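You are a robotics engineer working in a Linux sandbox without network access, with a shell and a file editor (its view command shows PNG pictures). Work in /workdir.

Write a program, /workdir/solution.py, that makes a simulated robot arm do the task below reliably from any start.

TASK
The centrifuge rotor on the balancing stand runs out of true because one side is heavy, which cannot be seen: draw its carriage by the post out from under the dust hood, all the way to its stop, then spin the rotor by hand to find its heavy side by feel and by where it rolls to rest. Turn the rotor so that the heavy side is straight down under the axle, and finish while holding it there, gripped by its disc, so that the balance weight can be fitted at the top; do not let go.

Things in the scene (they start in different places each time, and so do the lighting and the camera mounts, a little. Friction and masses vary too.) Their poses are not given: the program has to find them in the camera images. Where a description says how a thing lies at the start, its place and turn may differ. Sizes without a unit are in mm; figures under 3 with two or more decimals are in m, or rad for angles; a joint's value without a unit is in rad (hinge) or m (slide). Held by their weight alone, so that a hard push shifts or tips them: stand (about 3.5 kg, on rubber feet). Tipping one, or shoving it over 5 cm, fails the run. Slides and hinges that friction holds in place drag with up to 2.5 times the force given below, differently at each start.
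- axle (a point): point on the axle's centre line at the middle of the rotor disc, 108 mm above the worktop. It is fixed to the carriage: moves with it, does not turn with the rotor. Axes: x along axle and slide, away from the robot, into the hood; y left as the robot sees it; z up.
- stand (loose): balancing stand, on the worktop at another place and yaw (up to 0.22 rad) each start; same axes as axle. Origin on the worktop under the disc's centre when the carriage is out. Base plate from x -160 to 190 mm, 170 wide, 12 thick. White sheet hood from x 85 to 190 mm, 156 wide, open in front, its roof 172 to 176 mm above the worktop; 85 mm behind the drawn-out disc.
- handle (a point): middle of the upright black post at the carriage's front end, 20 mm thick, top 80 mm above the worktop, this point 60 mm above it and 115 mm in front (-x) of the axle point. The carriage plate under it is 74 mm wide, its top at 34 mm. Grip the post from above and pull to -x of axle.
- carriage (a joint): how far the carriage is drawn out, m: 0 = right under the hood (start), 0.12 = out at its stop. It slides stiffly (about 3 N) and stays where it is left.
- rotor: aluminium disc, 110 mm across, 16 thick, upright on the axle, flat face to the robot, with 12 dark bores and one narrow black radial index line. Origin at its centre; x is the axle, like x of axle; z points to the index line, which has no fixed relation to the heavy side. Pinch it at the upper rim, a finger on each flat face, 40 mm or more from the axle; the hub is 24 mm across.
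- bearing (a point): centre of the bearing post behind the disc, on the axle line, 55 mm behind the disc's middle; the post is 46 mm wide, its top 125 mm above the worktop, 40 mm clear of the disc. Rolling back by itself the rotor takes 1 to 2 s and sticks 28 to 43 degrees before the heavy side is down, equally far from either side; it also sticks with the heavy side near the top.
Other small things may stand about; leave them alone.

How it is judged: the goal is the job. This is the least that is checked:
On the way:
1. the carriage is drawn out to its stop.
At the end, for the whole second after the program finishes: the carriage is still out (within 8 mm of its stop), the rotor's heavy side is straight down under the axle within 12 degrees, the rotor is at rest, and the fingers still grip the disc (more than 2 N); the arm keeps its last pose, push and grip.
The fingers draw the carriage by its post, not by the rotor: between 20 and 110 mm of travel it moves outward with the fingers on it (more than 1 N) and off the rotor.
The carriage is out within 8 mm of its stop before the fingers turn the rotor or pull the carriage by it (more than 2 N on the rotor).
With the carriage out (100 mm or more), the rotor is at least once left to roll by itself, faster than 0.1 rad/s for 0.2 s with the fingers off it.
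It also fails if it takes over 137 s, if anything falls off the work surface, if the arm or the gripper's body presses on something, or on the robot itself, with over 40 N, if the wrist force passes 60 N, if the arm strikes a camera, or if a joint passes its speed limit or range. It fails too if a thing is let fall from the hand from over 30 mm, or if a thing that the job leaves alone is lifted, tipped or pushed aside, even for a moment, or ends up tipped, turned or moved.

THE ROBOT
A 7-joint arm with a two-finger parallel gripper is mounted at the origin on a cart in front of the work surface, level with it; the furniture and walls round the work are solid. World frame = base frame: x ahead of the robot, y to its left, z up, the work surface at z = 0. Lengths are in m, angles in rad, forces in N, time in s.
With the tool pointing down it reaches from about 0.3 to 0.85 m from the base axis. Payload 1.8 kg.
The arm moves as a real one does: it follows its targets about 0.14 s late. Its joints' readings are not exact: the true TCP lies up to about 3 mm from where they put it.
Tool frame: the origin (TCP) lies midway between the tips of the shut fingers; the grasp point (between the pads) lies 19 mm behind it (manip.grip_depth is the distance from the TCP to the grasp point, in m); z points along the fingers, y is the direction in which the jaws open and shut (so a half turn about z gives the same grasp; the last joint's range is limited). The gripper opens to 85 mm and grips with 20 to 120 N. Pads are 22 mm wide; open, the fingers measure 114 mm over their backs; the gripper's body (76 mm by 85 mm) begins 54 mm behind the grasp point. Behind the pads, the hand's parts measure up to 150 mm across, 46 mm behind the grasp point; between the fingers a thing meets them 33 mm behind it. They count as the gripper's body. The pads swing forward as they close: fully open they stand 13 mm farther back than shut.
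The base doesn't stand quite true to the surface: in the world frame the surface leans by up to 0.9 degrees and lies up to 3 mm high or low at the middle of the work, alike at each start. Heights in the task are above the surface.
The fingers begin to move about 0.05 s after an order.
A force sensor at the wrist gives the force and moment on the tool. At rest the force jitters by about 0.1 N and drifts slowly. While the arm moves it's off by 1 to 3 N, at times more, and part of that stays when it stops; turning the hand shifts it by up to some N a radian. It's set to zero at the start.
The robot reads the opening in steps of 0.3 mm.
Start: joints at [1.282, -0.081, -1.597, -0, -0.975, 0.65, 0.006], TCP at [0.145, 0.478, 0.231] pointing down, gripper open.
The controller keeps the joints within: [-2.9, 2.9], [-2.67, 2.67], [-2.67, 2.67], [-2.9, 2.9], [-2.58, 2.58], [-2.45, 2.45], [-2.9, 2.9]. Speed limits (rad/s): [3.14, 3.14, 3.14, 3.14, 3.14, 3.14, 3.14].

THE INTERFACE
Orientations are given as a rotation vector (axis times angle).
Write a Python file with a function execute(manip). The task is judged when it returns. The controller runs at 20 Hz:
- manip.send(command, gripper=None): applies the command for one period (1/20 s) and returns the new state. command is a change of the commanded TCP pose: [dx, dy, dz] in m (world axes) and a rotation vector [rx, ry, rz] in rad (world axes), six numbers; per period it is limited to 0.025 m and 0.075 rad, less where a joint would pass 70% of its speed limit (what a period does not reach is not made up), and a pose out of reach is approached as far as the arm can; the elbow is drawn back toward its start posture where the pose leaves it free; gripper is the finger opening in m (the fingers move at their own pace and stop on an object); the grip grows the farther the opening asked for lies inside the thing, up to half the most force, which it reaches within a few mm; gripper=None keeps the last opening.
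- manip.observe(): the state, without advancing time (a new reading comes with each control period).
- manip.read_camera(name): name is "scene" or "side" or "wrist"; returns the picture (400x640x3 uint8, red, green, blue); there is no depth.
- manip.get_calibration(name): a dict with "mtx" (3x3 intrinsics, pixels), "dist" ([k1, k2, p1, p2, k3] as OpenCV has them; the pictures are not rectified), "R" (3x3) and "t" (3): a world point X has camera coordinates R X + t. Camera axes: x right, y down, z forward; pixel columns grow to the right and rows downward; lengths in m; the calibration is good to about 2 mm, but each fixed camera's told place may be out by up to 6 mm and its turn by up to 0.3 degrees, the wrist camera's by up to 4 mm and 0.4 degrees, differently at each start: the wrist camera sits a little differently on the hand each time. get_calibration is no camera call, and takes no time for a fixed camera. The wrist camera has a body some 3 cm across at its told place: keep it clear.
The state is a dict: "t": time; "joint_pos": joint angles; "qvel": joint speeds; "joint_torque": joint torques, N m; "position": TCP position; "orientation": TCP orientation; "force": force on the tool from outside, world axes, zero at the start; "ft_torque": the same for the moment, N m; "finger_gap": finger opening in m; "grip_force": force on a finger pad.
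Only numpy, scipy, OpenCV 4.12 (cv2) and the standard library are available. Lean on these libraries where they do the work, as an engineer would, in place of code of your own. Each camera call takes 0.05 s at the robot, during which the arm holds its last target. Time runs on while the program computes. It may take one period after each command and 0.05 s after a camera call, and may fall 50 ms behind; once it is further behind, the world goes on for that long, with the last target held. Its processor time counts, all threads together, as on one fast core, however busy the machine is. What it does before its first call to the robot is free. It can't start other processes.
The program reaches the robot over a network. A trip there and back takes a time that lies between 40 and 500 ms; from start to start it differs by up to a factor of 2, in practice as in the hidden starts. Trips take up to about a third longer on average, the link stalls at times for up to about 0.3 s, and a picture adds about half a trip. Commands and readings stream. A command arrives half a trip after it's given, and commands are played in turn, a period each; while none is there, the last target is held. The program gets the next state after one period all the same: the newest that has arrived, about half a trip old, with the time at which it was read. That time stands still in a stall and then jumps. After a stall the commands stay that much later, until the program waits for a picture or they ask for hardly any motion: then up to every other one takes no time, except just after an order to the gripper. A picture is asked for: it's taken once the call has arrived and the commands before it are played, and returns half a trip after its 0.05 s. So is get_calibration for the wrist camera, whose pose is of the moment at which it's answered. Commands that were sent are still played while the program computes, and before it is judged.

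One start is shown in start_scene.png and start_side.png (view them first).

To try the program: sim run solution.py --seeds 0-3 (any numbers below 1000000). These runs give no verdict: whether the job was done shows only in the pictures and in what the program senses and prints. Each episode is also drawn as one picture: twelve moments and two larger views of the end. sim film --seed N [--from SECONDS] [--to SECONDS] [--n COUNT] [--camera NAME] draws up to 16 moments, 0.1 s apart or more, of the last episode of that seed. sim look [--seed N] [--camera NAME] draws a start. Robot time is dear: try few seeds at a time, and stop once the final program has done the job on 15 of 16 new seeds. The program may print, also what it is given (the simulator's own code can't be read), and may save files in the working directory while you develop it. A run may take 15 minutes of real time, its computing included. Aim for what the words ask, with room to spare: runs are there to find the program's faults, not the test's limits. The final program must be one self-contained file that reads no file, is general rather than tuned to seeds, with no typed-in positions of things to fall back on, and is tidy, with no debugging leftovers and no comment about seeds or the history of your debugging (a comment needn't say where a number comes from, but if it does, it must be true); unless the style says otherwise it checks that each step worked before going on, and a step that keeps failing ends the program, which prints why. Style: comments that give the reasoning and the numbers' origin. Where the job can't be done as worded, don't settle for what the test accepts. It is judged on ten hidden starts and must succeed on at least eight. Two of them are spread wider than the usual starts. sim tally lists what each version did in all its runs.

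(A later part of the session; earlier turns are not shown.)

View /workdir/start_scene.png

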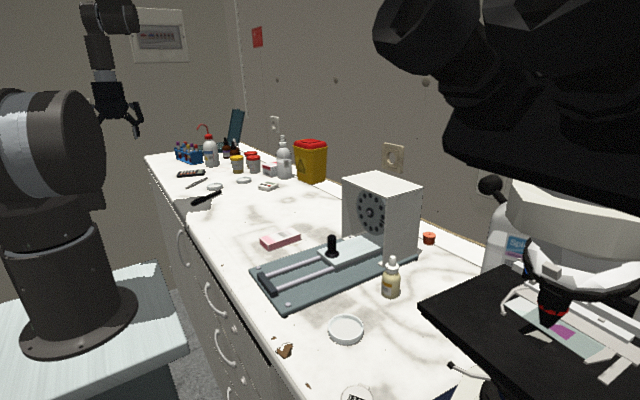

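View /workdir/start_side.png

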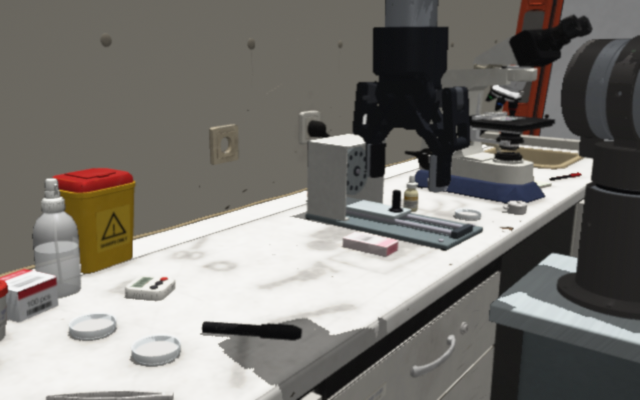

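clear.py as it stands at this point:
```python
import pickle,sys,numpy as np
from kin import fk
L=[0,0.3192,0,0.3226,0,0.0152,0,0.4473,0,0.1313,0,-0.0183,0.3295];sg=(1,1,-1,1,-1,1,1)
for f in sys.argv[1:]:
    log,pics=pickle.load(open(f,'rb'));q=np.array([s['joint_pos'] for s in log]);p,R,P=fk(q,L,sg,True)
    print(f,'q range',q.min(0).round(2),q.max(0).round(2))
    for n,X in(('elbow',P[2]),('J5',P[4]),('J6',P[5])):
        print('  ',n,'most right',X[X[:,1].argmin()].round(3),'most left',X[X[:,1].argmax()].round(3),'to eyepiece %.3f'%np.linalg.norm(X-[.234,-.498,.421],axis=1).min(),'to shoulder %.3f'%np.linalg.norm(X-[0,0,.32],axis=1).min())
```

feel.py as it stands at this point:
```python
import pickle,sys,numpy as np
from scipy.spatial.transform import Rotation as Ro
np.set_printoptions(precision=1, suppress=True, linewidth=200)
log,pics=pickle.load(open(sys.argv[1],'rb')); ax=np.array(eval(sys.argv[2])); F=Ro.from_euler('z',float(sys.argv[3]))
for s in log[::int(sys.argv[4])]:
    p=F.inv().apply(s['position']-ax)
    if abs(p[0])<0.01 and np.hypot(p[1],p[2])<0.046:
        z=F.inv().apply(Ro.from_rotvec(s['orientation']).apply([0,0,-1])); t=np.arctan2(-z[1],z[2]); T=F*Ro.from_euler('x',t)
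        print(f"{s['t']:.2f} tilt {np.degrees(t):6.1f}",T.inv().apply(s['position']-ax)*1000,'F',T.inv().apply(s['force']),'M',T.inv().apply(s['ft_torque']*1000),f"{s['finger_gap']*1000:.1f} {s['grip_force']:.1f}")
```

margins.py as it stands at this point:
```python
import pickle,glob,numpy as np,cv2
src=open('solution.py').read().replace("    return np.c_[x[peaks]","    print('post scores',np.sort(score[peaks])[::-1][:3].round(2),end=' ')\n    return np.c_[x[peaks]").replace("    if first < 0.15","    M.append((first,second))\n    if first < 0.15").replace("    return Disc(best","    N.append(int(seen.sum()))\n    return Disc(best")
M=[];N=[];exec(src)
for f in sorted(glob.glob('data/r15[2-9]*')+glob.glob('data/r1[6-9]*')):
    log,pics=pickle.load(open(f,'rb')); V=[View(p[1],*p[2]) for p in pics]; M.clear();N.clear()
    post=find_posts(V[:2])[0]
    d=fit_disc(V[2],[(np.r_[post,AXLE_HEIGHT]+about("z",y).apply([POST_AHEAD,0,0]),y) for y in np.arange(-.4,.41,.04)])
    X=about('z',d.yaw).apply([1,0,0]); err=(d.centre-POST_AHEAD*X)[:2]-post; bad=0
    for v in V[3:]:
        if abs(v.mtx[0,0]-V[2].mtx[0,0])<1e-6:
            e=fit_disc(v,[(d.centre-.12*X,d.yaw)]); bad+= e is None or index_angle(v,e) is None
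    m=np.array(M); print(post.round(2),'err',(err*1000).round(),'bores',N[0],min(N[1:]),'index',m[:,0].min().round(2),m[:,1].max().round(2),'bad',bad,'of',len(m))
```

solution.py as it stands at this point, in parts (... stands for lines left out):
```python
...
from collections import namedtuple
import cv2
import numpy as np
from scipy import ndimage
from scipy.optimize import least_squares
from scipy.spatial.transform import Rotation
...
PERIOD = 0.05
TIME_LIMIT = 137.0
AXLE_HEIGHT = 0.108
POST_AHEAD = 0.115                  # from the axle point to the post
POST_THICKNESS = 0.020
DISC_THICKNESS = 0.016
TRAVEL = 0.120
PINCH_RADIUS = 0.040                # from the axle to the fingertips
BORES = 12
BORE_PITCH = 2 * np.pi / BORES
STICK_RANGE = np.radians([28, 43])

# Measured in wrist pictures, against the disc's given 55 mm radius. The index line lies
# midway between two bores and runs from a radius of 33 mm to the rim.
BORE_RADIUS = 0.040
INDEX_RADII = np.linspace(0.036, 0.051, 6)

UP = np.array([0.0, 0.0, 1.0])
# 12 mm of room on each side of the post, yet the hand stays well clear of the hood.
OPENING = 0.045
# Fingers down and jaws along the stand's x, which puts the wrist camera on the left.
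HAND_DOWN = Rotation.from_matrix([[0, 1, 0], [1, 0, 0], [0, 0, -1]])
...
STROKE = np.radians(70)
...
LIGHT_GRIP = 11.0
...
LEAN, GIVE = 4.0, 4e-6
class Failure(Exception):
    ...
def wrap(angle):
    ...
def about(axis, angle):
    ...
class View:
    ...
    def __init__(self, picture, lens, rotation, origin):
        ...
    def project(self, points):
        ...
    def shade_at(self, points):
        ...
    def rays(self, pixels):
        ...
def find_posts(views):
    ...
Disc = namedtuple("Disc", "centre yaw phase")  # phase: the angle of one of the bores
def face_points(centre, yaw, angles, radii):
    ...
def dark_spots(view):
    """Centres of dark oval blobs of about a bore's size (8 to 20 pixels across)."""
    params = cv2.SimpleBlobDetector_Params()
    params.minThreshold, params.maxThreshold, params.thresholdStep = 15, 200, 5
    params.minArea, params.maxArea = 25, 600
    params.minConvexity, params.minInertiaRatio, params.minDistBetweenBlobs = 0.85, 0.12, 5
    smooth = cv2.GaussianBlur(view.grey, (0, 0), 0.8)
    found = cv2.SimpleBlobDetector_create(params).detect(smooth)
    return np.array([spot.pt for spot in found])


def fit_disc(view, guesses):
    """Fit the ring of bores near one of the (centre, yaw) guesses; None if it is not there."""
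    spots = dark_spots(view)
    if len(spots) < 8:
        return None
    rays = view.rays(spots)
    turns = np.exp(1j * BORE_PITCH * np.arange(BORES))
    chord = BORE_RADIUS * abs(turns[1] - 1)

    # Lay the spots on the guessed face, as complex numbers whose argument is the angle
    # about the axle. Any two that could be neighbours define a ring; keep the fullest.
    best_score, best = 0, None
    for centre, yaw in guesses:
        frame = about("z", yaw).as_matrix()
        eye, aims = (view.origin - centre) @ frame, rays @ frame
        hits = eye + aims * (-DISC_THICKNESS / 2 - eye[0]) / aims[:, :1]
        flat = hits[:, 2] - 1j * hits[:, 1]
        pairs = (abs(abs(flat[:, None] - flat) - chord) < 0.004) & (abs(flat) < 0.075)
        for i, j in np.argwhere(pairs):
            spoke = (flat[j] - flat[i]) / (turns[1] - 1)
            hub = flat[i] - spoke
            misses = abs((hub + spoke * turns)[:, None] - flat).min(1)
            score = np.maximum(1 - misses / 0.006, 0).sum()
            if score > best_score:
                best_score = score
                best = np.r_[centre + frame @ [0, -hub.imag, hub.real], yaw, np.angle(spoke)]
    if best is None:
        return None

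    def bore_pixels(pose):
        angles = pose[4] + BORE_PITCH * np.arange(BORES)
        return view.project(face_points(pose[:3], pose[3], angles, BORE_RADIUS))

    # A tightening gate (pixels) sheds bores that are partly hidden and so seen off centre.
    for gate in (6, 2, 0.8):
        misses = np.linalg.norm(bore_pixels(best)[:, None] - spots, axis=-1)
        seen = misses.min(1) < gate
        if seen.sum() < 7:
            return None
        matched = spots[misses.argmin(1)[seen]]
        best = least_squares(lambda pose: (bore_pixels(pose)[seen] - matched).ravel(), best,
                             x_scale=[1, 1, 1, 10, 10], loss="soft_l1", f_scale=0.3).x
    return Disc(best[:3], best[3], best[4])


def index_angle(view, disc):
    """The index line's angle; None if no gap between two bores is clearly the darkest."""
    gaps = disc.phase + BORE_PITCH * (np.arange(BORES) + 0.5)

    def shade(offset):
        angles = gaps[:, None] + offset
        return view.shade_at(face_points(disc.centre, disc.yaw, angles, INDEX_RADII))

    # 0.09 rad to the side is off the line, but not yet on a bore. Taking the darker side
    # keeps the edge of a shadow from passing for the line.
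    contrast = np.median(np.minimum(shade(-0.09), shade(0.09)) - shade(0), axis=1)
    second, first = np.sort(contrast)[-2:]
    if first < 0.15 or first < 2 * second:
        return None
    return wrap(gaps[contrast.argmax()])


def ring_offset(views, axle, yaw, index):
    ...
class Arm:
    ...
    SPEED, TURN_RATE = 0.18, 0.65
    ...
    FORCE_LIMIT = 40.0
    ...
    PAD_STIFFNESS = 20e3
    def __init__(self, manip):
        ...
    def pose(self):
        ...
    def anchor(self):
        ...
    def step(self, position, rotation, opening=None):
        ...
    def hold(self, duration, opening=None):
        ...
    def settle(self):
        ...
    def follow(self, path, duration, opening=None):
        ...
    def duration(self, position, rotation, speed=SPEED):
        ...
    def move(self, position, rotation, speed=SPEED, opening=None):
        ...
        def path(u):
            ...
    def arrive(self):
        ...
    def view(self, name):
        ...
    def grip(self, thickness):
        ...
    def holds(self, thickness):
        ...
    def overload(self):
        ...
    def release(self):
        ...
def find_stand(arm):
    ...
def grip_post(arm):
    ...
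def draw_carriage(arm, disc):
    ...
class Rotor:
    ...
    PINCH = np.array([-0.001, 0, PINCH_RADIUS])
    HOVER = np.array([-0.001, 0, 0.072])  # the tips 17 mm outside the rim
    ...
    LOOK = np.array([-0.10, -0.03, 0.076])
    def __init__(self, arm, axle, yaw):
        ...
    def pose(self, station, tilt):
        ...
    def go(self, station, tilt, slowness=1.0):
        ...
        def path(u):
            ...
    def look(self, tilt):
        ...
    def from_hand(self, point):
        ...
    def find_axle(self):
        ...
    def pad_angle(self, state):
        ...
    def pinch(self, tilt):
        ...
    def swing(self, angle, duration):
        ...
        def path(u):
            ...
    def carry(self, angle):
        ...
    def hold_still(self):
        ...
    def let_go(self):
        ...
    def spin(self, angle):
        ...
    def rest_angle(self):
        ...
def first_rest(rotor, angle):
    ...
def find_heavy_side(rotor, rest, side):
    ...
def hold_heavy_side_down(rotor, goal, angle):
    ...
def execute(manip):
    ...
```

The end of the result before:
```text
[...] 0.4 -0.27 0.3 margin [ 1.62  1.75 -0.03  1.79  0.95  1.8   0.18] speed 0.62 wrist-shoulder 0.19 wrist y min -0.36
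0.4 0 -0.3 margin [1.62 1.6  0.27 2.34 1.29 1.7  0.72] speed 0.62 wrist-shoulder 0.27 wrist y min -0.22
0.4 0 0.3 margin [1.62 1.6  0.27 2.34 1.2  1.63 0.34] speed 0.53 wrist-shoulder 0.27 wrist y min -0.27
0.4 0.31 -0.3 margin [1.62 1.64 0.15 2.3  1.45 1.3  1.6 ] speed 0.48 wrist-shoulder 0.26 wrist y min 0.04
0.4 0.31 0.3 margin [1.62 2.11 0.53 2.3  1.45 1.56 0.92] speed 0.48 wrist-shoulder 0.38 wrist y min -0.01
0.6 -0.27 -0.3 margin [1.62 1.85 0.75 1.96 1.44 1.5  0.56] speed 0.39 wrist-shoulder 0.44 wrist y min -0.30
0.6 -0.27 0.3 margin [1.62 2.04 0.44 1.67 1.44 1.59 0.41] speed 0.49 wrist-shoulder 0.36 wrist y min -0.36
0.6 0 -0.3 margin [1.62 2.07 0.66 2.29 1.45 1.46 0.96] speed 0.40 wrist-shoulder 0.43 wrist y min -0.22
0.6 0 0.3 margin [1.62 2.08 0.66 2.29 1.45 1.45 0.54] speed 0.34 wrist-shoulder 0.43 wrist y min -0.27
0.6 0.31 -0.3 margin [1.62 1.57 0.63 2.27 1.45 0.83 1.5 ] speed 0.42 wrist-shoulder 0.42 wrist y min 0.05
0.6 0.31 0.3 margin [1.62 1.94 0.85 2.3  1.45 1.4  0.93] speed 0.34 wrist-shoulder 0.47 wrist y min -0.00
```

```bash
cd /workdir; mkdir -p old; mv data/r* old/; cat solution.py audit.py wrap.py > dev.py; sim run dev.py --seeds 14,16,17; sed -i "s#glob.glob('data/r15\[2-9\]\*')+glob.glob('data/r1\[6-9\]\*')#glob.glob('data/r*')#" margins.py; python3 margins.py; python3 clear.py data/r* | grep range; python3 - <<'E'
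import pickle,glob,cv2,numpy as np
cv2.imwrite('/workdir/v.png',np.vstack([np.hstack([pickle.load(open(f,'rb'))[1][i][1][...,::-1] for i in (3,5,-1)]) for f in sorted(glob.glob('/workdir/data/r*'))]))
E
```

View /workdir/v.png

```text
seed 14: ran (79.18 s, 0.14 s of it while the program computed)
  peaks (forces smoothed over 0.04 s; joint_speed as a share of its limit): {'wrist_N': 24.34, 'joint_speed': 0.45}
  printed:
    carriage at its stop after 120.3 mm, drag 3.5 N
    turned 74 deg, rolled 67 deg, index at -15.1 deg
    felt 3.8 N lowering, 4.2 N lifting, index at 47.9 deg: sticks 31.5 deg short
    holding the heavy side down: 2 deg off by the cameras, grip 12 N
    AUDIT done at 72s tilt -40; then 2 s: moved 0.04 deg, max step 0.006 rad/s, load -3 N, min grip 12.2
    AUDIT wrist error 0.4; axle [ 0.442 -0.127  0.105] yaw 0.16 drift [ 0.3 -1.   0.3]
    AUDIT radial [[7, 23], [8, 25], [6, 21], [2, 15]]
    data/r15947839.pkl
seed 16: ran (80.28 s, 0.18 s of it while the program computed)
  peaks (forces smoothed over 0.04 s; joint_speed as a share of its limit): {'wrist_N': 30.46, 'joint_speed': 0.39}
  printed:
    carriage at its stop after 119.9 mm, drag 3.8 N
    turned 73 deg, rolled 71 deg, index at 156.1 deg
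    felt 3.3 N lowering, 4.0 N lifting, index at -142.7 deg: sticks 30.6 deg short
    holding the heavy side down: 1 deg off by the cameras, grip 13 N
    AUDIT done at 73s tilt -40; then 2 s: moved 0.01 deg, max step 0.001 rad/s, load 8 N, min grip 12.8
    AUDIT wrist error -0.1; axle [ 0.527 -0.112  0.104] yaw -0.06 drift [-0.3  0.6 -0.1]
    AUDIT radial [[3, 29], [4, 31], [3, 28], [2, 11]]
    data/r15948309.pkl
seed 17: ran (75.67 s, 0.12 s of it while the program computed)
  peaks (forces smoothed over 0.04 s; joint_speed as a share of its limit): {'wrist_N': 17.54, 'joint_speed': 0.44}
  printed:
    carriage at its stop after 120.1 mm, drag 5.6 N
    turned 76 deg, rolled 82 deg, index at -77.1 deg
    felt 4.5 N lowering, 5.8 N lifting, index at -7.1 deg: sticks 35.0 deg short
    holding the heavy side down: -1 deg off by the cameras, grip 12 N
    AUDIT done at 68s tilt -35; then 2 s: moved 0.48 deg, max step 0.035 rad/s, load -6 N, min grip 11.7
    AUDIT wrist error -0.9; axle [ 0.523 -0.01   0.104] yaw -0.05 drift [ 0.1  0.1 -0.1]
    AUDIT radial [[3, 17], [1, 14], [2, 17], [1, 12]]
    data/r15948275.pkl
seed 14 drawn, picture: /workdir/pics/film_26_14.png
seed 16 drawn, picture: /workdir/pics/film_26_16.png
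seed 17 drawn, picture: /workdir/pics/film_26_17.png
3 run
post scores [1.98 0.06 0.05] [ 0.45 -0.12] err [ -1. -12.] bores 12 9 index 0.59 0.02 bad 0 of 10
post scores [6.14 0.08 0.08] [ 0.52 -0.01] err [2. 4.] bores 12 10 index 1.01 0.02 bad 0 of 10
post scores [5.81 0.14 0.09] [ 0.53 -0.11] err [ 0. -5.] bores 12 8 index 0.32 0.01 bad 0 of 10
data/r15947839.pkl q range [-0.76 -0.83 -2.29 -0.78 -1.23  0.2  -2.48] [ 1.28  0.1  -1.58  0.27 -0.86  0.72  0.01]
data/r15948275.pkl q range [-0.68 -0.66 -2.18 -0.53 -1.12  0.16 -2.22] [ 1.28  0.27 -1.54  0.54 -0.8   0.74  0.01]
data/r15948309.pkl q range [-0.68 -0.68 -2.11 -0.72 -1.12  0.2  -2.19] [ 1.28  0.33 -1.47  0.35 -0.79  0.74  0.01]
```

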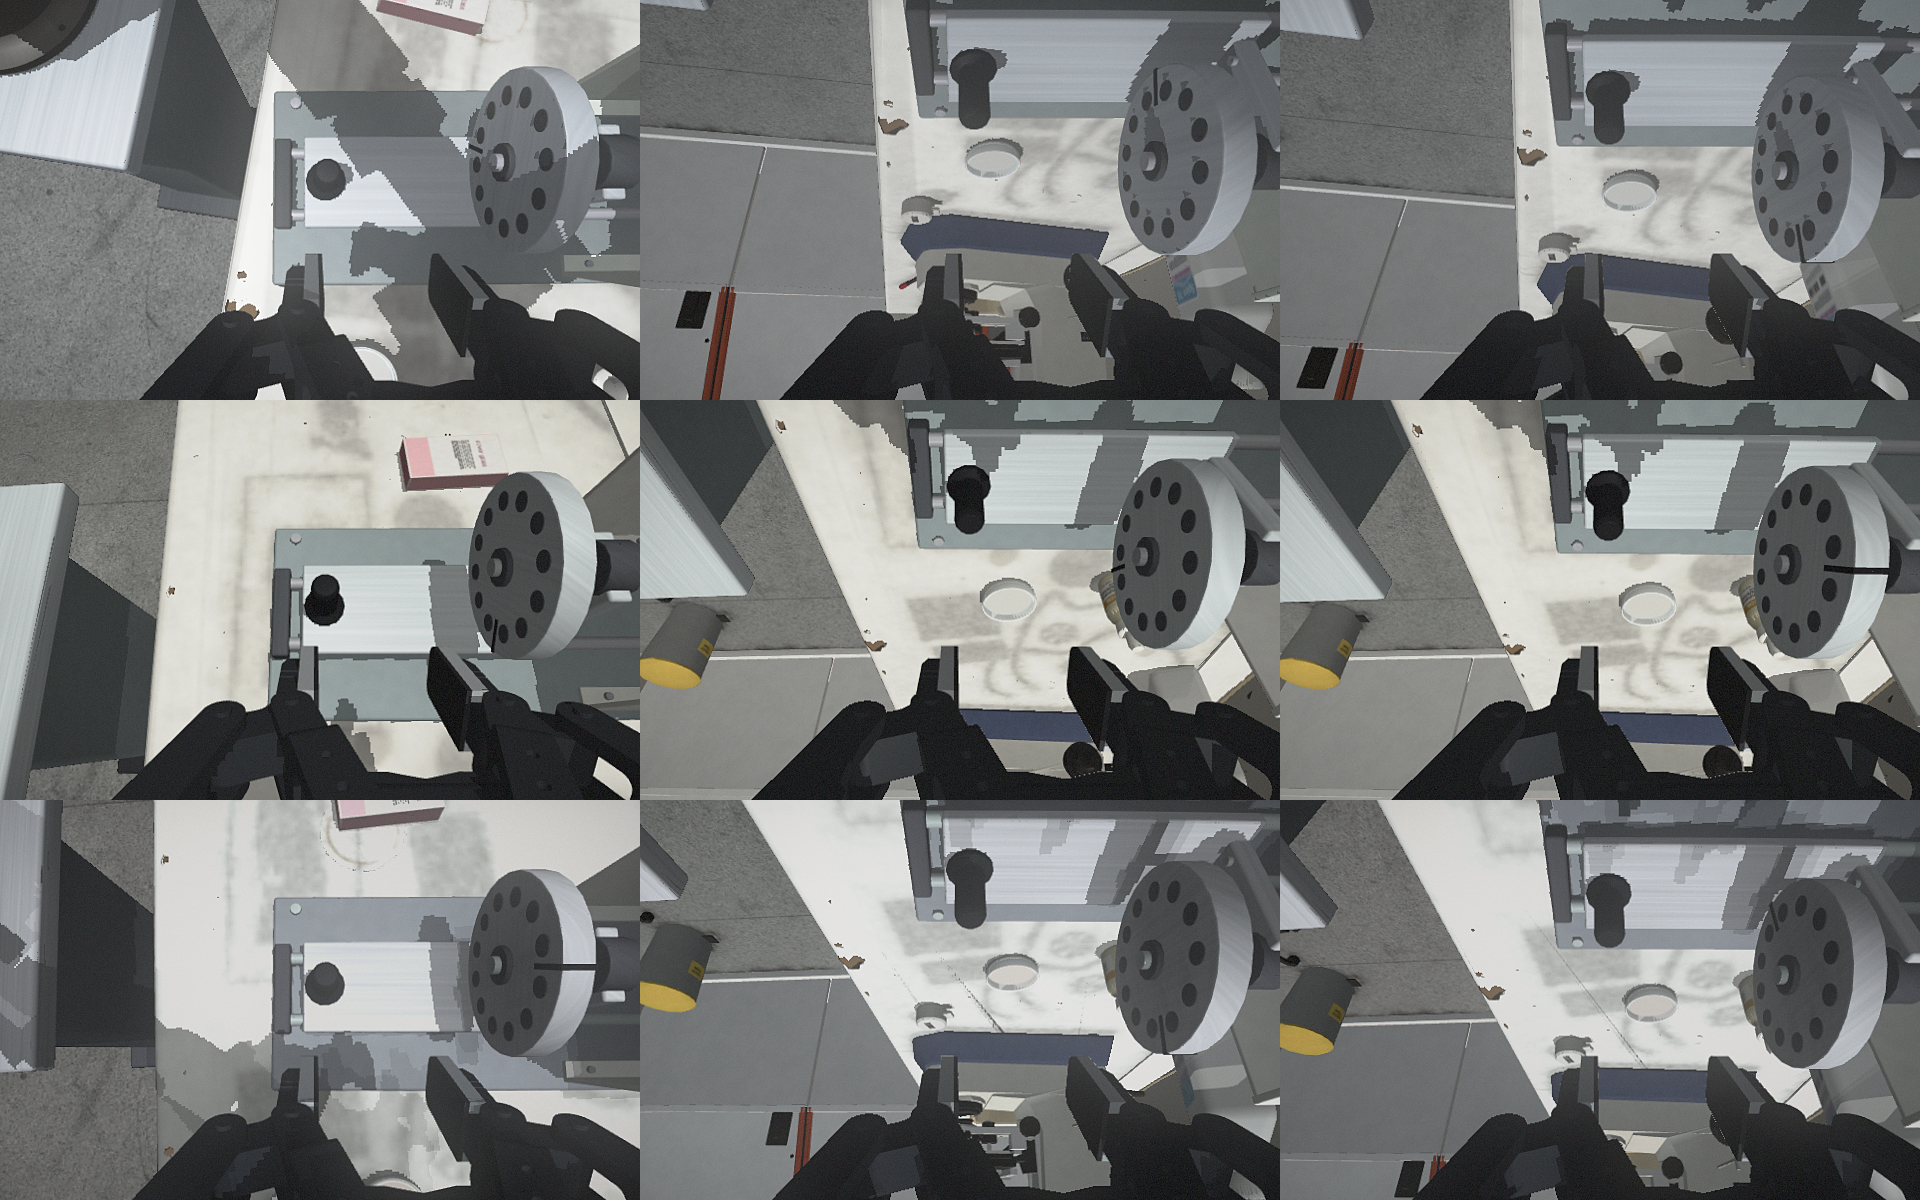

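```bash
cd /workdir; python3 feel.py data/r15948275.pkl "[0.523,-0.01,0.104]" -0.05 4 | awk '$NF>1' | tail -32
cat > blobtest.py <<'E'
import pickle,glob,numpy as np,cv2,time
src0=open('solution.py').read().replace("    return Disc(best","    N.append(int(seen.sum()))\n    return Disc(best")
data=[pickle.load(open(f,'rb'))[1] for f in sorted(glob.glob('data/r*'))]+[pickle.load(open(f,'rb'))[1] for f in sorted(glob.glob('old/r15[5-9]*'))[:7]]
rng=np.random.default_rng(0)
for name,rep in [('now',[]),('step2',[("15, 200, 5","10, 170, 2")]),('step2 a12',[("15, 200, 5","10, 170, 2"),("25, 600","12, 600")]),('step2 a12 conv.8',[("15, 200, 5","10, 170, 2"),("25, 600","12, 600"),("0.85, 0.12","0.8, 0.08")])]:
  src=src0
  for a,b in rep: src=src.replace(a,b)
  N=[];exec(src)
  for gain in (1,0.5):
    out=[];t=time.process_time();k=0;sp=[]
    for pics in data:
        V=[View(p[1],*p[2]) for p in pics[:3]];post=find_posts(V[:2])[0] if gain==1 and name=='now' else pics[0][2][0]['post'];pics[0][2][0]['post']=post
        d=fit_disc(V[2],[(np.r_[post,AXLE_HEIGHT]+about("z",y).apply([POST_AHEAD,0,0]),y) for y in np.arange(-.4,.41,.04)]);X=about('z',d.yaw).apply([1,0,0]);n=[];c=[]
        for p in pics[3:]:
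            if abs(p[2][0]['mtx'][0,0]-V[2].mtx[0,0])>1e-6: continue
            im=p[1] if gain==1 else np.clip(p[1]*gain+20+rng.normal(0,1.5,p[1].shape),0,255).astype(np.uint8)
            v=View(im,*p[2]);e=fit_disc(v,[(d.centre-.12*X,d.yaw)]);k+=1
            n.append(0 if e is None else -1 if index_angle(v,e) is None else N[-1]); c.append(e.centre if e else np.full(3,np.nan))
        out.append(min(n)); c=np.array(c); sp.append(np.nanmax(np.linalg.norm(c[0::2]-c[1::2],axis=1)))
    print(name,gain,out,'pair mm',np.round(np.array(sp)*1000,1),'%.3fs'%((time.process_time()-t)/k))
E
python3 blobtest.py
```

```text
55.89 tilt   29.7 [-2.  -2.6 40.9] F [1.3 6.7 8.9] M [ 937.3 -334.8  195.4] 15.6 14.1
63.12 tilt    0.0 [-0.9  0.5 40.5] F [-0.4  0.2  1.1] M [ -45.8 -105.7   62.2] 15.6 12.4
63.64 tilt    0.0 [-0.8  0.5 40.5] F [-0.8  0.2  2.3] M [-18.9 -20.   89.4] 15.6 12.7
63.83 tilt    0.0 [-0.8  0.5 40.5] F [-1.   0.3  2.5] M [-15.9  -8.1  72.6] 15.6 12.7
64.03 tilt   -0.2 [-0.8  0.5 40.5] F [-0.9 -0.1  2.4] M [-47.6   5.1  85.8] 15.6 12.7
64.24 tilt   -1.9 [-0.8  0.4 40.5] F [-0.  -0.2  1. ] M [  98.3 -139.2  100.2] 15.6 12.4
64.42 tilt   -4.9 [-0.7  0.4 40.4] F [-0.3  0.   7.4] M [  32.8 -212.9   78. ] 15.6 13.1
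64.63 tilt   -9.6 [-0.5  0.5 40.3] F [ 0.3 -0.4 11.2] M [-106.8 -209.5   34.7] 15.6 13.4
64.83 tilt  -14.8 [-0.4  0.6 40.2] F [-0.3 -1.9 12. ] M [-321.2  -43.5   -3.9] 15.6 13.3
65.03 tilt  -20.3 [-0.2  0.7 40.1] F [-0.9 -3.5 10.9] M [-541.1  123.7  -51.7] 15.6 13.3
65.24 tilt  -25.4 [-0.1  1.1 40. ] F [-0.8 -3.4  9.6] M [-503.8   51.8  -23. ] 15.6 13.0
65.43 tilt  -29.7 [ 0.   1.1 39.9] F [-0.2 -4.1  7.8] M [-651.8  -14.9  -55.9] 15.6 12.9
65.60 tilt  -32.6 [ 0.1  1.5 39.8] F [-0.3 -4.5  7.2] M [-584.2  -66.9  -70.8] 15.6 12.8
65.81 tilt  -34.7 [ 0.1  1.9 39.7] F [-0.  -4.5  7. ] M [-543.6  -91.9  -81.8] 15.6 12.7
66.04 tilt  -35.0 [ 0.1  1.9 39.7] F [ 0.  -4.1  5.4] M [-370.1  -84.2  -59.5] 15.6 12.5
66.55 tilt  -35.0 [ 0.1  1.9 39.7] F [ 0.1 -3.6  5. ] M [-294.6 -151.3  -56.5] 15.6 12.5
66.75 tilt  -35.0 [ 0.1  1.9 39.7] F [ 0.3 -3.7  5.1] M [-297.5 -156.9  -52.3] 15.6 12.5
66.90 tilt  -35.1 [ 0.1  1.9 39.7] F [ 0.3 -3.6  5. ] M [-286.6 -167.3  -51.1] 15.6 12.5
67.17 tilt  -35.1 [ 0.1  1.8 39.7] F [ 0.3 -3.4  5. ] M [-246.2 -197.4  -52.3] 15.6 12.5
67.37 tilt  -35.1 [ 0.1  1.8 39.7] F [ 0.6 -3.3  4.9] M [-227.3 -222.1  -55.1] 15.6 12.5
68.55 tilt  -35.1 [ 0.1  1.8 39.7] F [ 0.8 -3.1  4.7] M [-172.  -281.2  -60.7] 15.6 12.4
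68.74 tilt  -35.1 [ 0.1  1.8 39.7] F [ 0.6 -3.   4.7] M [-175.9 -285.   -59.8] 15.6 12.4
68.91 tilt  -35.1 [ 0.1  1.8 39.7] F [ 0.7 -3.   4.7] M [-178.6 -272.6  -55.3] 15.6 12.5
69.14 tilt  -35.1 [ 0.1  1.8 39.7] F [ 0.7 -3.   4.8] M [-178.3 -277.   -55.7] 15.6 12.5
69.31 tilt  -35.1 [ 0.1  1.8 39.7] F [ 0.9 -3.1  4.8] M [-151.3 -306.5  -49.3] 15.6 12.5
69.56 tilt  -35.1 [ 0.1  1.8 39.7] F [ 0.9 -2.9  4.7] M [-135.7 -339.5  -56.1] 15.6 12.5
69.72 tilt  -35.1 [ 0.1  1.8 39.7] F [ 1.1 -2.8  4.6] M [-133.8 -344.4  -61. ] 15.6 12.5
69.95 tilt  -35.1 [ 0.1  1.8 39.7] F [ 1.2 -2.6  4.6] M [-101.7 -387.2  -52.6] 15.6 12.5
70.16 tilt  -35.0 [ 0.1  1.8 39.7] F [ 1.3 -1.3  1.7] M [ 176.7 -449.3  -48.2] 15.6 12.2
70.34 tilt  -35.0 [ 0.1  1.6 39.8] F [ 2.1 -0.  -3.9] M [ 551.9 -596.8   -4.3] 15.6 11.8
70.55 tilt  -35.0 [ 0.   1.4 39.9] F [ 2.6  1.4 -8.3] M [ 826.7 -700.8  -23.4] 15.6 11.6
70.75 tilt  -35.0 [ 0.   1.3 40. ] F [  2.9   2.  -11.1] M [ 995.6 -773.   -13.3] 15.6 11.4
now 1 [9, 10, 8, 12, 10, 11, 12, 11, 11, 11] pair mm [1.9 0.8 3.4 1.3 1.1 1.4 1.6 1.1 1.3 1.6] 0.055s
now 0.5 [10, 7, 8, 12, 9, 11, 11, 11, 10, 11] pair mm [2.1 1.  1.  1.3 0.9 1.3 1.5 1.  1.1 1.5] 0.053s
step2 1 [8, 10, -1, 12, 10, 12, 12, 11, 12, 11] pair mm [1.9 0.5 3.5 1.3 1.3 1.4 1.6 1.  1.1 1.6] 0.098s
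step2 0.5 [10, 10, 7, 12, 10, 12, 11, 11, 11, 10] pair mm [1.9 2.  1.9 1.5 1.5 1.4 1.6 0.9 1.1 1.6] 0.091s
step2 a12 1 [8, 8, 0, 12, 11, 11, 11, 11, 12, 10] pair mm [1.9 1.6 3.3 1.3 1.2 1.3 1.6 1.2 1.3 1.6] 0.095s
step2 a12 0.5 [8, 0, 0, 11, 10, 10, 11, 9, 10, 11] pair mm [2.  1.  0.5 2.  1.2 1.5 1.7 1.3 1.4 1.8] 0.094s
step2 a12 conv.8 1 [8, 8, 0, 12, 10, 10, 11, 11, 12, 10] pair mm [1.9 1.3 2.  1.3 1.2 1.3 1.6 1.1 1.3 1.6] 0.099s
step2 a12 conv.8 0.5 [8, 0, -1, 11, 10, 9, 11, 10, 11, 11] pair mm [2.1 4.3 1.4 1.3 1.1 1.8 1.7 1.8 1.8 1.5] 0.098s
```

```bash
cd /workdir; python3 - <<'E'
import pickle,numpy as np
np.set_printoptions(precision=1, suppress=True, linewidth=200)
for f,a,b in[('data/r15948275.pkl',66.3,71.0),('old/r15655941.pkl',92,99.2)]:
  log,_=pickle.load(open(f,'rb'))
  L=[s for s in log if a<s['t']<b][::4]
  for s in L: print(f"{s['t']:.2f}",s['cmd'][:3]*1000,(s['joint_pos']-L[0]['joint_pos'])*1000,s['joint_torque'],s['force'])
E
```

```text
66.42 [0. 0. 0.] [0. 0. 0. 0. 0. 0. 0.] [  8.3 -30.5  41.2  -5.3  -2.    0.9   0.3] [ 0.1 -0.2  6.2]
66.65 [0. 0. 0.] [ 0.   0.1  0.1  0.  -0.1 -0.   0. ] [  8.3 -30.6  41.3  -5.3  -2.    0.9   0.3] [ 0.3 -0.1  6.2]
66.85 [0. 0. 0.] [ 0.   0.1  0.1  0.  -0.2 -0.1 -0. ] [  8.3 -30.5  41.2  -5.3  -2.    0.8   0.3] [ 0.2 -0.3  6.2]
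67.08 [0. 0. 0.] [ 0.   0.2  0.2  0.  -0.4 -0.2 -0. ] [  8.4 -30.6  41.2  -5.4  -2.1   0.7   0.3] [ 0.3 -0.1  6. ]
67.28 [0. 0. 0.] [ 0.   0.3  0.4  0.  -0.6 -0.3 -0. ] [  8.5 -30.6  41.2  -5.3  -2.1   0.6   0.3] [0.5 0.1 6.1]
67.47 [0. 0. 0.] [ 0.   0.4  0.5  0.  -0.8 -0.4 -0. ] [  8.5 -30.7  41.2  -5.3  -2.2   0.4   0.3] [ 0.6 -0.   5.7]
68.66 [0. 0. 0.] [ 0.   0.6  0.8  0.1 -1.1 -0.6 -0. ] [  8.6 -30.8  41.2  -5.3  -2.3   0.3   0.3] [0.7 0.2 5.6]
68.82 [0. 0. 0.] [ 0.   0.6  0.8  0.1 -1.1 -0.6 -0. ] [  8.6 -30.8  41.3  -5.3  -2.3   0.3   0.3] [0.8 0.1 5.4]
69.06 [0. 0. 0.] [ 0.   0.6  0.8  0.1 -1.1 -0.6 -0. ] [  8.6 -30.3  41.5  -5.3  -2.5   0.2   0.3] [ 0.6 -0.   5.6]
69.24 [0. 0. 0.] [ 0.   0.6  0.8  0.1 -1.1 -0.6 -0. ] [  8.7 -30.1  41.7  -5.3  -2.7   0.2   0.3] [0.7 0.1 5.4]
69.44 [0. 0. 0.] [ 0.1  0.6  0.8  0.1 -1.4 -0.9 -0. ] [  8.8 -29.8  41.9  -5.3  -2.5   0.1   0.3] [1.  0.3 5.5]
69.64 [0. 0. 0.] [ 0.1  0.6  0.8  0.1 -1.4 -0.9 -0. ] [  8.7 -29.5  42.1  -5.3  -2.7  -0.    0.3] [1.1 0.2 5.5]
69.85 [0. 0. 0.] [ 0.1  0.6  0.8  0.1 -1.4 -0.9 -0. ] [  8.8 -29.3  42.3  -5.3  -2.8  -0.1   0.3] [1.1 0.4 5.4]
70.02 [0. 0. 0.] [ 0.1  0.6  0.9  0.1 -1.7 -1.2 -0. ] [  8.8 -29.1  41.3  -5.3  -2.6  -0.1   0.3] [1.2 0.  4.9]
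70.22 [0. 0. 0.] [-0.1  1.5  2.7  0.6 -5.8 -4.5 -0.2] [  5.7 -33.6  43.2  -4.3  -2.8   0.4  -0.1] [ 1.7 -1.   0.2]
70.45 [0. 0. 0.] [-0.4  2.   4.2  1.  -8.6 -6.4 -0.9] [  2.7 -38.4  45.6  -3.4  -3.    1.   -0.4] [ 2.1 -3.1 -5.5]
70.65 [0. 0. 0.] [-0.6  2.2  4.9  1.3 -9.8 -7.1 -1.5] [  0.6 -44.2  47.2  -3.   -3.1   1.7  -0.4] [ 2.6 -4.3 -8.9]
70.82 [0. 0. 0.] [ -0.1   2.    6.4   1.2 -12.3  -2.4  -1.7] [ -0.5 -48.   45.9  -2.8  -1.9   1.5  -0.3] [-1.7 -1.5  0.9]
92.03 [0. 0. 0.] [0. 0. 0. 0. 0. 0. 0.] [-11.2 -39.5  50.3   0.8   3.6   2.6  -0.3] [  2.2   7.3 -19.2]
92.22 [0. 0. 0.] [ 0.   0.  -0.  -0.   0.1  0.1  0. ] [-11.1 -39.9  50.1   0.9   3.7   2.6  -0.4] [  2.2   7.2 -19.4]
92.44 [0. 0. 0.] [ 0.   0.  -0.1  0.   1.   1.2  0. ] [-11.  -41.7  48.9   0.8   3.7   2.5  -0.4] [  1.9   7.6 -19.8]
92.60 [0. 0. 0.] [ 0.1  0.1 -0.2 -0.1  1.8  2.   0. ] [-11.  -43.   48.    0.9   3.8   2.5  -0.3] [  1.8   7.4 -19.9]
92.81 [0. 0. 0.] [-0.1  0.1 -0.2 -0.4  2.8  3.2 -0. ] [-10.8 -44.6  47.    0.9   3.8   2.5  -0.3] [  1.1   6.8 -20. ]
93.03 [0. 0. 0.] [-0.1  0.1 -0.3 -0.4  3.6  4.1 -0. ] [-10.8 -45.9  46.    0.9   3.9   2.5  -0.3] [  1.    6.9 -20.1]
93.24 [0. 0. 0.] [-0.1  0.1 -0.3 -0.4  4.5  5.1  0. ] [-10.6 -47.3  45.1   0.9   4.    2.5  -0.3] [  0.9   7.2 -20.7]
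93.42 [0. 0. 0.] [-0.2  0.1 -0.3 -0.7  5.2  5.8 -0. ] [-10.6 -48.4  44.4   0.8   3.9   2.4  -0.2] [  0.5   6.2 -21. ]
93.62 [0. 0. 0.] [-0.2  0.1 -0.4 -0.8  5.9  6.6 -0. ] [-10.5 -49.5  43.6   0.9   4.    2.4  -0.3] [  0.1   6.  -20.7]
93.83 [0. 0. 0.] [-0.2  0.2 -0.4 -0.8  6.6  7.4 -0. ] [-10.4 -50.4  43.    0.9   4.1   2.4  -0.3] [ -0.    6.2 -20.9]
94.03 [0. 0. 0.] [-0.2  0.2 -0.5 -0.8  7.2  8.1 -0. ] [-10.4 -51.6  42.2   0.8   4.1   2.4  -0.3] [  0.1   6.4 -21.1]
94.22 [0. 0. 0.] [-0.2  0.2 -0.5 -0.8  7.7  8.7 -0. ] [-10.3 -52.4  41.6   0.9   4.2   2.4  -0.3] [ -0.1   6.5 -21.4]
94.42 [0. 0. 0.] [-0.3  0.2 -0.5 -1.1  8.4  9.2 -0.1] [-10.3 -53.2  41.1   0.9   4.1   2.4  -0.3] [ -0.7   5.7 -21. ]
94.62 [0. 0. 0.] [-0.3  0.2 -0.5 -1.1  8.8  9.7 -0. ] [-10.2 -54.   40.5   0.9   4.2   2.4  -0.3] [ -0.5   5.7 -21.3]
94.84 [0. 0. 0.] [-0.3  0.2 -0.5 -1.1  9.3 10.3 -0.1] [-10.1 -54.7  40.    0.9   4.2   2.4  -0.3] [ -0.6   5.8 -21.4]
95.04 [0. 0. 0.] [-0.3  0.2 -0.6 -1.1  9.7 10.7 -0.1] [-10.1 -55.4  39.6   0.9   4.2   2.3  -0.3] [ -0.7   5.9 -21.6]
95.18 [0. 0. 0.] [-0.3  0.2 -0.6 -1.1 10.  11.  -0.1] [-10.1 -55.8  39.3   0.9   4.2   2.3  -0.3] [ -0.8   5.8 -21.6]
95.39 [0. 0. 0.] [-0.3  0.2 -0.6 -1.1 10.3 11.4 -0.1] [-10.  -56.3  38.9   0.9   4.3   2.4  -0.3] [ -0.8   5.9 -21.9]
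95.62 [0. 0. 0.] [-0.4  0.2 -0.5 -1.4 10.8 11.7 -0.2] [-10.  -56.9  38.6   0.9   4.2   2.3  -0.3] [ -1.2   4.9 -21.4]
95.83 [0. 0. 0.] [-0.4  0.2 -0.6 -1.4 11.1 12.1 -0.2] [-10.  -57.4  38.3   0.9   4.3   2.4  -0.3] [ -1.1   5.  -21.5]
97.08 [0. 0. 0.] [-0.4  0.2 -0.6 -1.4 11.8 12.9 -0.1] [ -9.9 -58.3  37.6   0.9   4.3   2.3  -0.3] [ -1.1   5.3 -21.6]
97.22 [0. 0. 0.] [-0.4  0.2 -0.6 -1.4 11.8 12.9 -0.1] [-10.  -58.3  37.6   0.9   4.3   2.3  -0.3] [ -1.2   5.3 -21.5]
97.48 [0. 0. 0.] [-0.4  0.2 -0.6 -1.4 11.8 12.9 -0.1] [ -9.9 -58.6  37.5   0.9   4.4   2.3  -0.3] [ -1.1   5.4 -21.5]
97.67 [0. 0. 0.] [-0.4  0.2 -0.6 -1.4 11.8 12.9 -0.1] [ -9.8 -59.   37.2   0.9   4.6   2.4  -0.3] [ -1.3   5.4 -21.6]
97.88 [0. 0. 0.] [-0.4  0.2 -0.7 -1.4 12.3 13.5 -0.1] [ -9.8 -59.2  37.    0.9   4.3   2.3  -0.3] [ -1.2   5.4 -21.8]
98.09 [0. 0. 0.] [-0.4  0.2 -0.7 -1.4 12.4 13.7 -0.1] [ -9.9 -59.5  36.7   0.9   4.4   2.2  -0.3] [ -1.5   5.5 -22. ]
98.29 [0. 0. 0.] [-0.4  0.3 -0.7 -1.4 12.6 13.8 -0.1] [ -9.8 -59.8  36.6   0.9   4.4   2.3  -0.3] [ -1.4   5.5 -22. ]
98.48 [0. 0. 0.] [-0.4  0.3 -0.7 -1.4 12.7 14.  -0.1] [ -9.8 -60.   36.4   0.9   4.4   2.2  -0.3] [ -1.3   5.5 -22. ]
98.67 [0. 0. 0.] [-0.4  0.3 -0.7 -1.5 12.9 14.1 -0.2] [ -9.8 -60.2  36.3   1.    4.3   2.3  -0.4] [ -1.6   5.2 -21.9]
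98.87 [0. 0. 0.] [-0.5  0.2 -0.6 -1.5 13.1 14.3 -0.2] [ -9.7 -60.4  36.1   0.9   4.5   2.4  -0.3] [ -1.7   4.9 -21.3]
99.09 [0. 0. 0.] [-0.4  0.2 -0.6 -1.5 13.1 14.4 -0.2] [ -9.7 -60.6  35.9   0.9   4.5   2.3  -0.3] [ -1.4   4.8 -21.6]
```

```bash
cd /workdir; python3 - <<'E'
s=open('solution.py').read()
a=s.index('def fit_disc'); b=s.index('def index_angle')
s=s[:a]+'''def rough_disc(view, guesses):
    """The fullest ring of dark spots near one of the (centre, yaw) guesses, or None."""
    spots = dark_spots(view)
    if len(spots) < 2:
        return None
    rays = view.rays(spots)
    turns = np.exp(1j * BORE_PITCH * np.arange(BORES))
    chord = BORE_RADIUS * abs(turns[1] - 1)

    # Lay the spots on the guessed face, as complex numbers whose argument is the angle
    # about the axle. Any two that could be neighbours define a ring.
    best_score, best = 0, None
    for centre, yaw in guesses:
        frame = about("z", yaw).as_matrix()
        eye, aims = (view.origin - centre) @ frame, rays @ frame
        hits = eye + aims * (-DISC_THICKNESS / 2 - eye[0]) / aims[:, :1]
        flat = hits[:, 2] - 1j * hits[:, 1]
        pairs = (abs(abs(flat[:, None] - flat) - chord) < 0.004) & (abs(flat) < 0.075)
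        for i, j in np.argwhere(pairs):
            spoke = (flat[j] - flat[i]) / (turns[1] - 1)
            hub = flat[i] - spoke
            misses = abs((hub + spoke * turns)[:, None] - flat).min(1)
            score = np.maximum(1 - misses / 0.006, 0).sum()
            if score > best_score:
                best_score = score
                best = Disc(centre + frame @ [0, -hub.imag, hub.real], yaw, np.angle(spoke))
    return best


def locate_bores(view, disc):
    """The angles and pixels of those bores that show within 5 mm of where disc puts them.

    Each is matched as a whole on the face seen square-on, which stays exact in dim light.
    """
    y, z = np.mgrid[-0.013:0.0131:0.0005, -0.013:0.0131:0.0005]
    inner = (slice(10, -10),) * 2  # 8 mm each way: a bore and its edge, not its neighbours
    template = np.float32(np.hypot(y, z)[inner] > BORE_DIAMETER / 2)
    offsets = np.stack([np.zeros_like(y), y, z], -1) @ about("z", disc.yaw).as_matrix().T
    angles, pixels = [], []
    for angle in disc.phase + BORE_PITCH * np.arange(BORES):
        patch = face_points(disc.centre, disc.yaw, angle, BORE_RADIUS) + offsets
        match = cv2.matchTemplate(view.shade_at(patch), template, cv2.TM_CCOEFF_NORMED)
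        if match.max() > 0.6:
            top = np.maximum(match - 0.9 * match.max(), 0)
            points = patch[16:-16, 16:-16]  # where the template's middle lay
            angles.append(angle)
            pixels.append(view.project(np.average(points.reshape(-1, 3), 0, top.ravel())))
    return np.array(angles), np.array(pixels)


def fit_disc(view, guesses):
    """The disc's pose from its ring of bores, or None if no such ring is near the guesses."""
    disc = rough_disc(view, guesses)
    if disc is None:
        return None
    for _ in range(3):
        angles, pixels = locate_bores(view, disc)
        if len(angles) < 5:
            return None

        def misses(pose):
            bores = face_points(pose[:3], pose[3], angles + pose[4], BORE_RADIUS)
            return (view.project(bores) - pixels).ravel()

        # The robust loss sheds bores that are partly hidden or cut by a shadow's edge.
        fit = least_squares(misses, np.r_[disc.centre, disc.yaw, 0], x_scale=[1, 1, 1, 10, 10],
                            loss="soft_l1", f_scale=0.2)
        disc = Disc(fit.x[:3], fit.x[3], disc.phase + fit.x[4])
    within_a_pixel = np.sum(np.linalg.norm(fit.fun.reshape(-1, 2), axis=1) < 1)
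    return disc if within_a_pixel >= 7 else None


'''+s[b:]
s=s.replace("BORE_RADIUS = 0.040\n","BORE_RADIUS = 0.040  # of the ring\nBORE_DIAMETER = 0.0115\n")
s=s.replace("(8 to 20 pixels across)","(6 to 25 pixels across)")
open('solution.py','w').write(s)
s=open('blobtest.py').read().replace('"    return Disc(best","    N.append(int(seen.sum()))\\n    return Disc(best"','"    return disc if","    N.append(int(within_a_pixel))\\n    return disc if"')
a=s.index("[('now'"); b=s.index(":\n  src=src0"); s=s[:a]+"[('now',[])]"+s[b:]; s=s.replace("(1,0.5)","(1,0.5,0.3)")
open('blobtest.py','w').write(s)
s=open('margins.py').read().replace('"    return Disc(best","    N.append(int(seen.sum()))\\n    return Disc(best"','"    return disc if","    N.append(int(within_a_pixel))\\n    return disc if"').replace("print(post.round(2),","print(d.centre.round(4),round(d.yaw,3),").replace("glob.glob('data/r*')","glob.glob('data/r*')+glob.glob('old/r15[2-9]*')")
open('margins.py','w').write(s)
E
python3 blobtest.py; python3 margins.py
```

```text
now 1 [12, 11, 11, 12, 12, 11, 12, 12, 12, 12] pair mm [1.9 0.6 0.4 1.3 1.1 1.4 1.6 1.  1.2 1.6] 0.087s
now 0.5 [12, 12, 11, 12, 12, 11, 12, 12, 12, 12] pair mm [1.9 0.5 0.5 1.3 1.1 1.4 1.6 1.  1.2 1.6] 0.086s
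now 0.3 [12, 12, -1, 12, 12, 11, 12, 12, 12, 12] pair mm [2.  0.5 0.6 1.3 1.1 1.3 1.6 1.  1.2 1.6] 0.085s
post scores [1.98 0.06 0.05] [ 0.5623 -0.1128  0.1081] 0.162 err [ -1. -12.] bores 12 12 index 0.6 0.02 bad 0 of 10
post scores [6.14 0.08 0.08] [ 0.6417 -0.0166  0.11  ] -0.055 err [2. 4.] bores 11 11 index 1.03 0.01 bad 0 of 10
post scores [5.81 0.14 0.09] [ 0.6457 -0.1256  0.1098] -0.065 err [-0. -5.] bores 12 11 index 0.32 0.02 bad 0 of 10
post scores [4.21 0.12 0.08] [ 0.6071 -0.1189  0.1086] 0.042 err [0. 1.] bores 12 12 index 1.14 0.02 bad 0 of 10
post scores [4.63 0.11 0.07] [ 0.5657 -0.1825  0.1076] -0.176 err [ -1. -13.] bores 12 11 index 1.27 0.03 bad 0 of 12
post scores [5.49 0.21 0.08] [0.5831 0.2432 0.1038] 0.205 err [2. 3.] bores 11 12 index 0.39 0.02 bad 0 of 12
post scores [4.63 0.11 0.07] [ 0.5657 -0.1825  0.1076] -0.176 err [ -1. -13.] bores 12 11 index 1.25 0.03 bad 0 of 10
post scores [3.87 0.44 0.09] [0.6374 0.0225 0.1084] -0.136 err [-1.  4.] bores 12 12 index 1.43 0.01 bad 0 of 10
post scores [5.79 0.08 0.07] [ 0.6352 -0.0324  0.1104] -0.097 err [ 8. -1.] bores 12 12 index 0.69 0.02 bad 0 of 10
post scores [1.62 0.09 0.06] [ 0.6047 -0.139   0.1078] -0.201 err [-0. -6.] bores 11 11 index 1.3 0.01 bad 0 of 12
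post scores [1.98 0.06 0.05] [ 0.5623 -0.1128  0.1081] 0.162 err [ -1. -12.] bores 12 12 index 0.69 0.01 bad 0 of 14
post scores [3.53 0.89 0.24] [0.607  0.1203 0.1059] -0.197 err [-1. -2.] bores 12 12 index 0.45 0.01 bad 0 of 14
post scores [5.49 0.21 0.08] [0.5831 0.2433 0.104 ] 0.206 err [3. 3.] bores 11 12 index 0.39 0.02 bad 0 of 10
post scores [1.98 0.06 0.05] [ 0.5623 -0.1128  0.1081] 0.162 err [ -1. -12.] bores 12 12 index 0.69 0.01 bad 0 of 10
post scores [1.62 0.09 0.06] [ 0.6047 -0.139   0.1078] -0.201 err [-0. -6.] bores 11 11 index 1.3 0.01 bad 0 of 10
```

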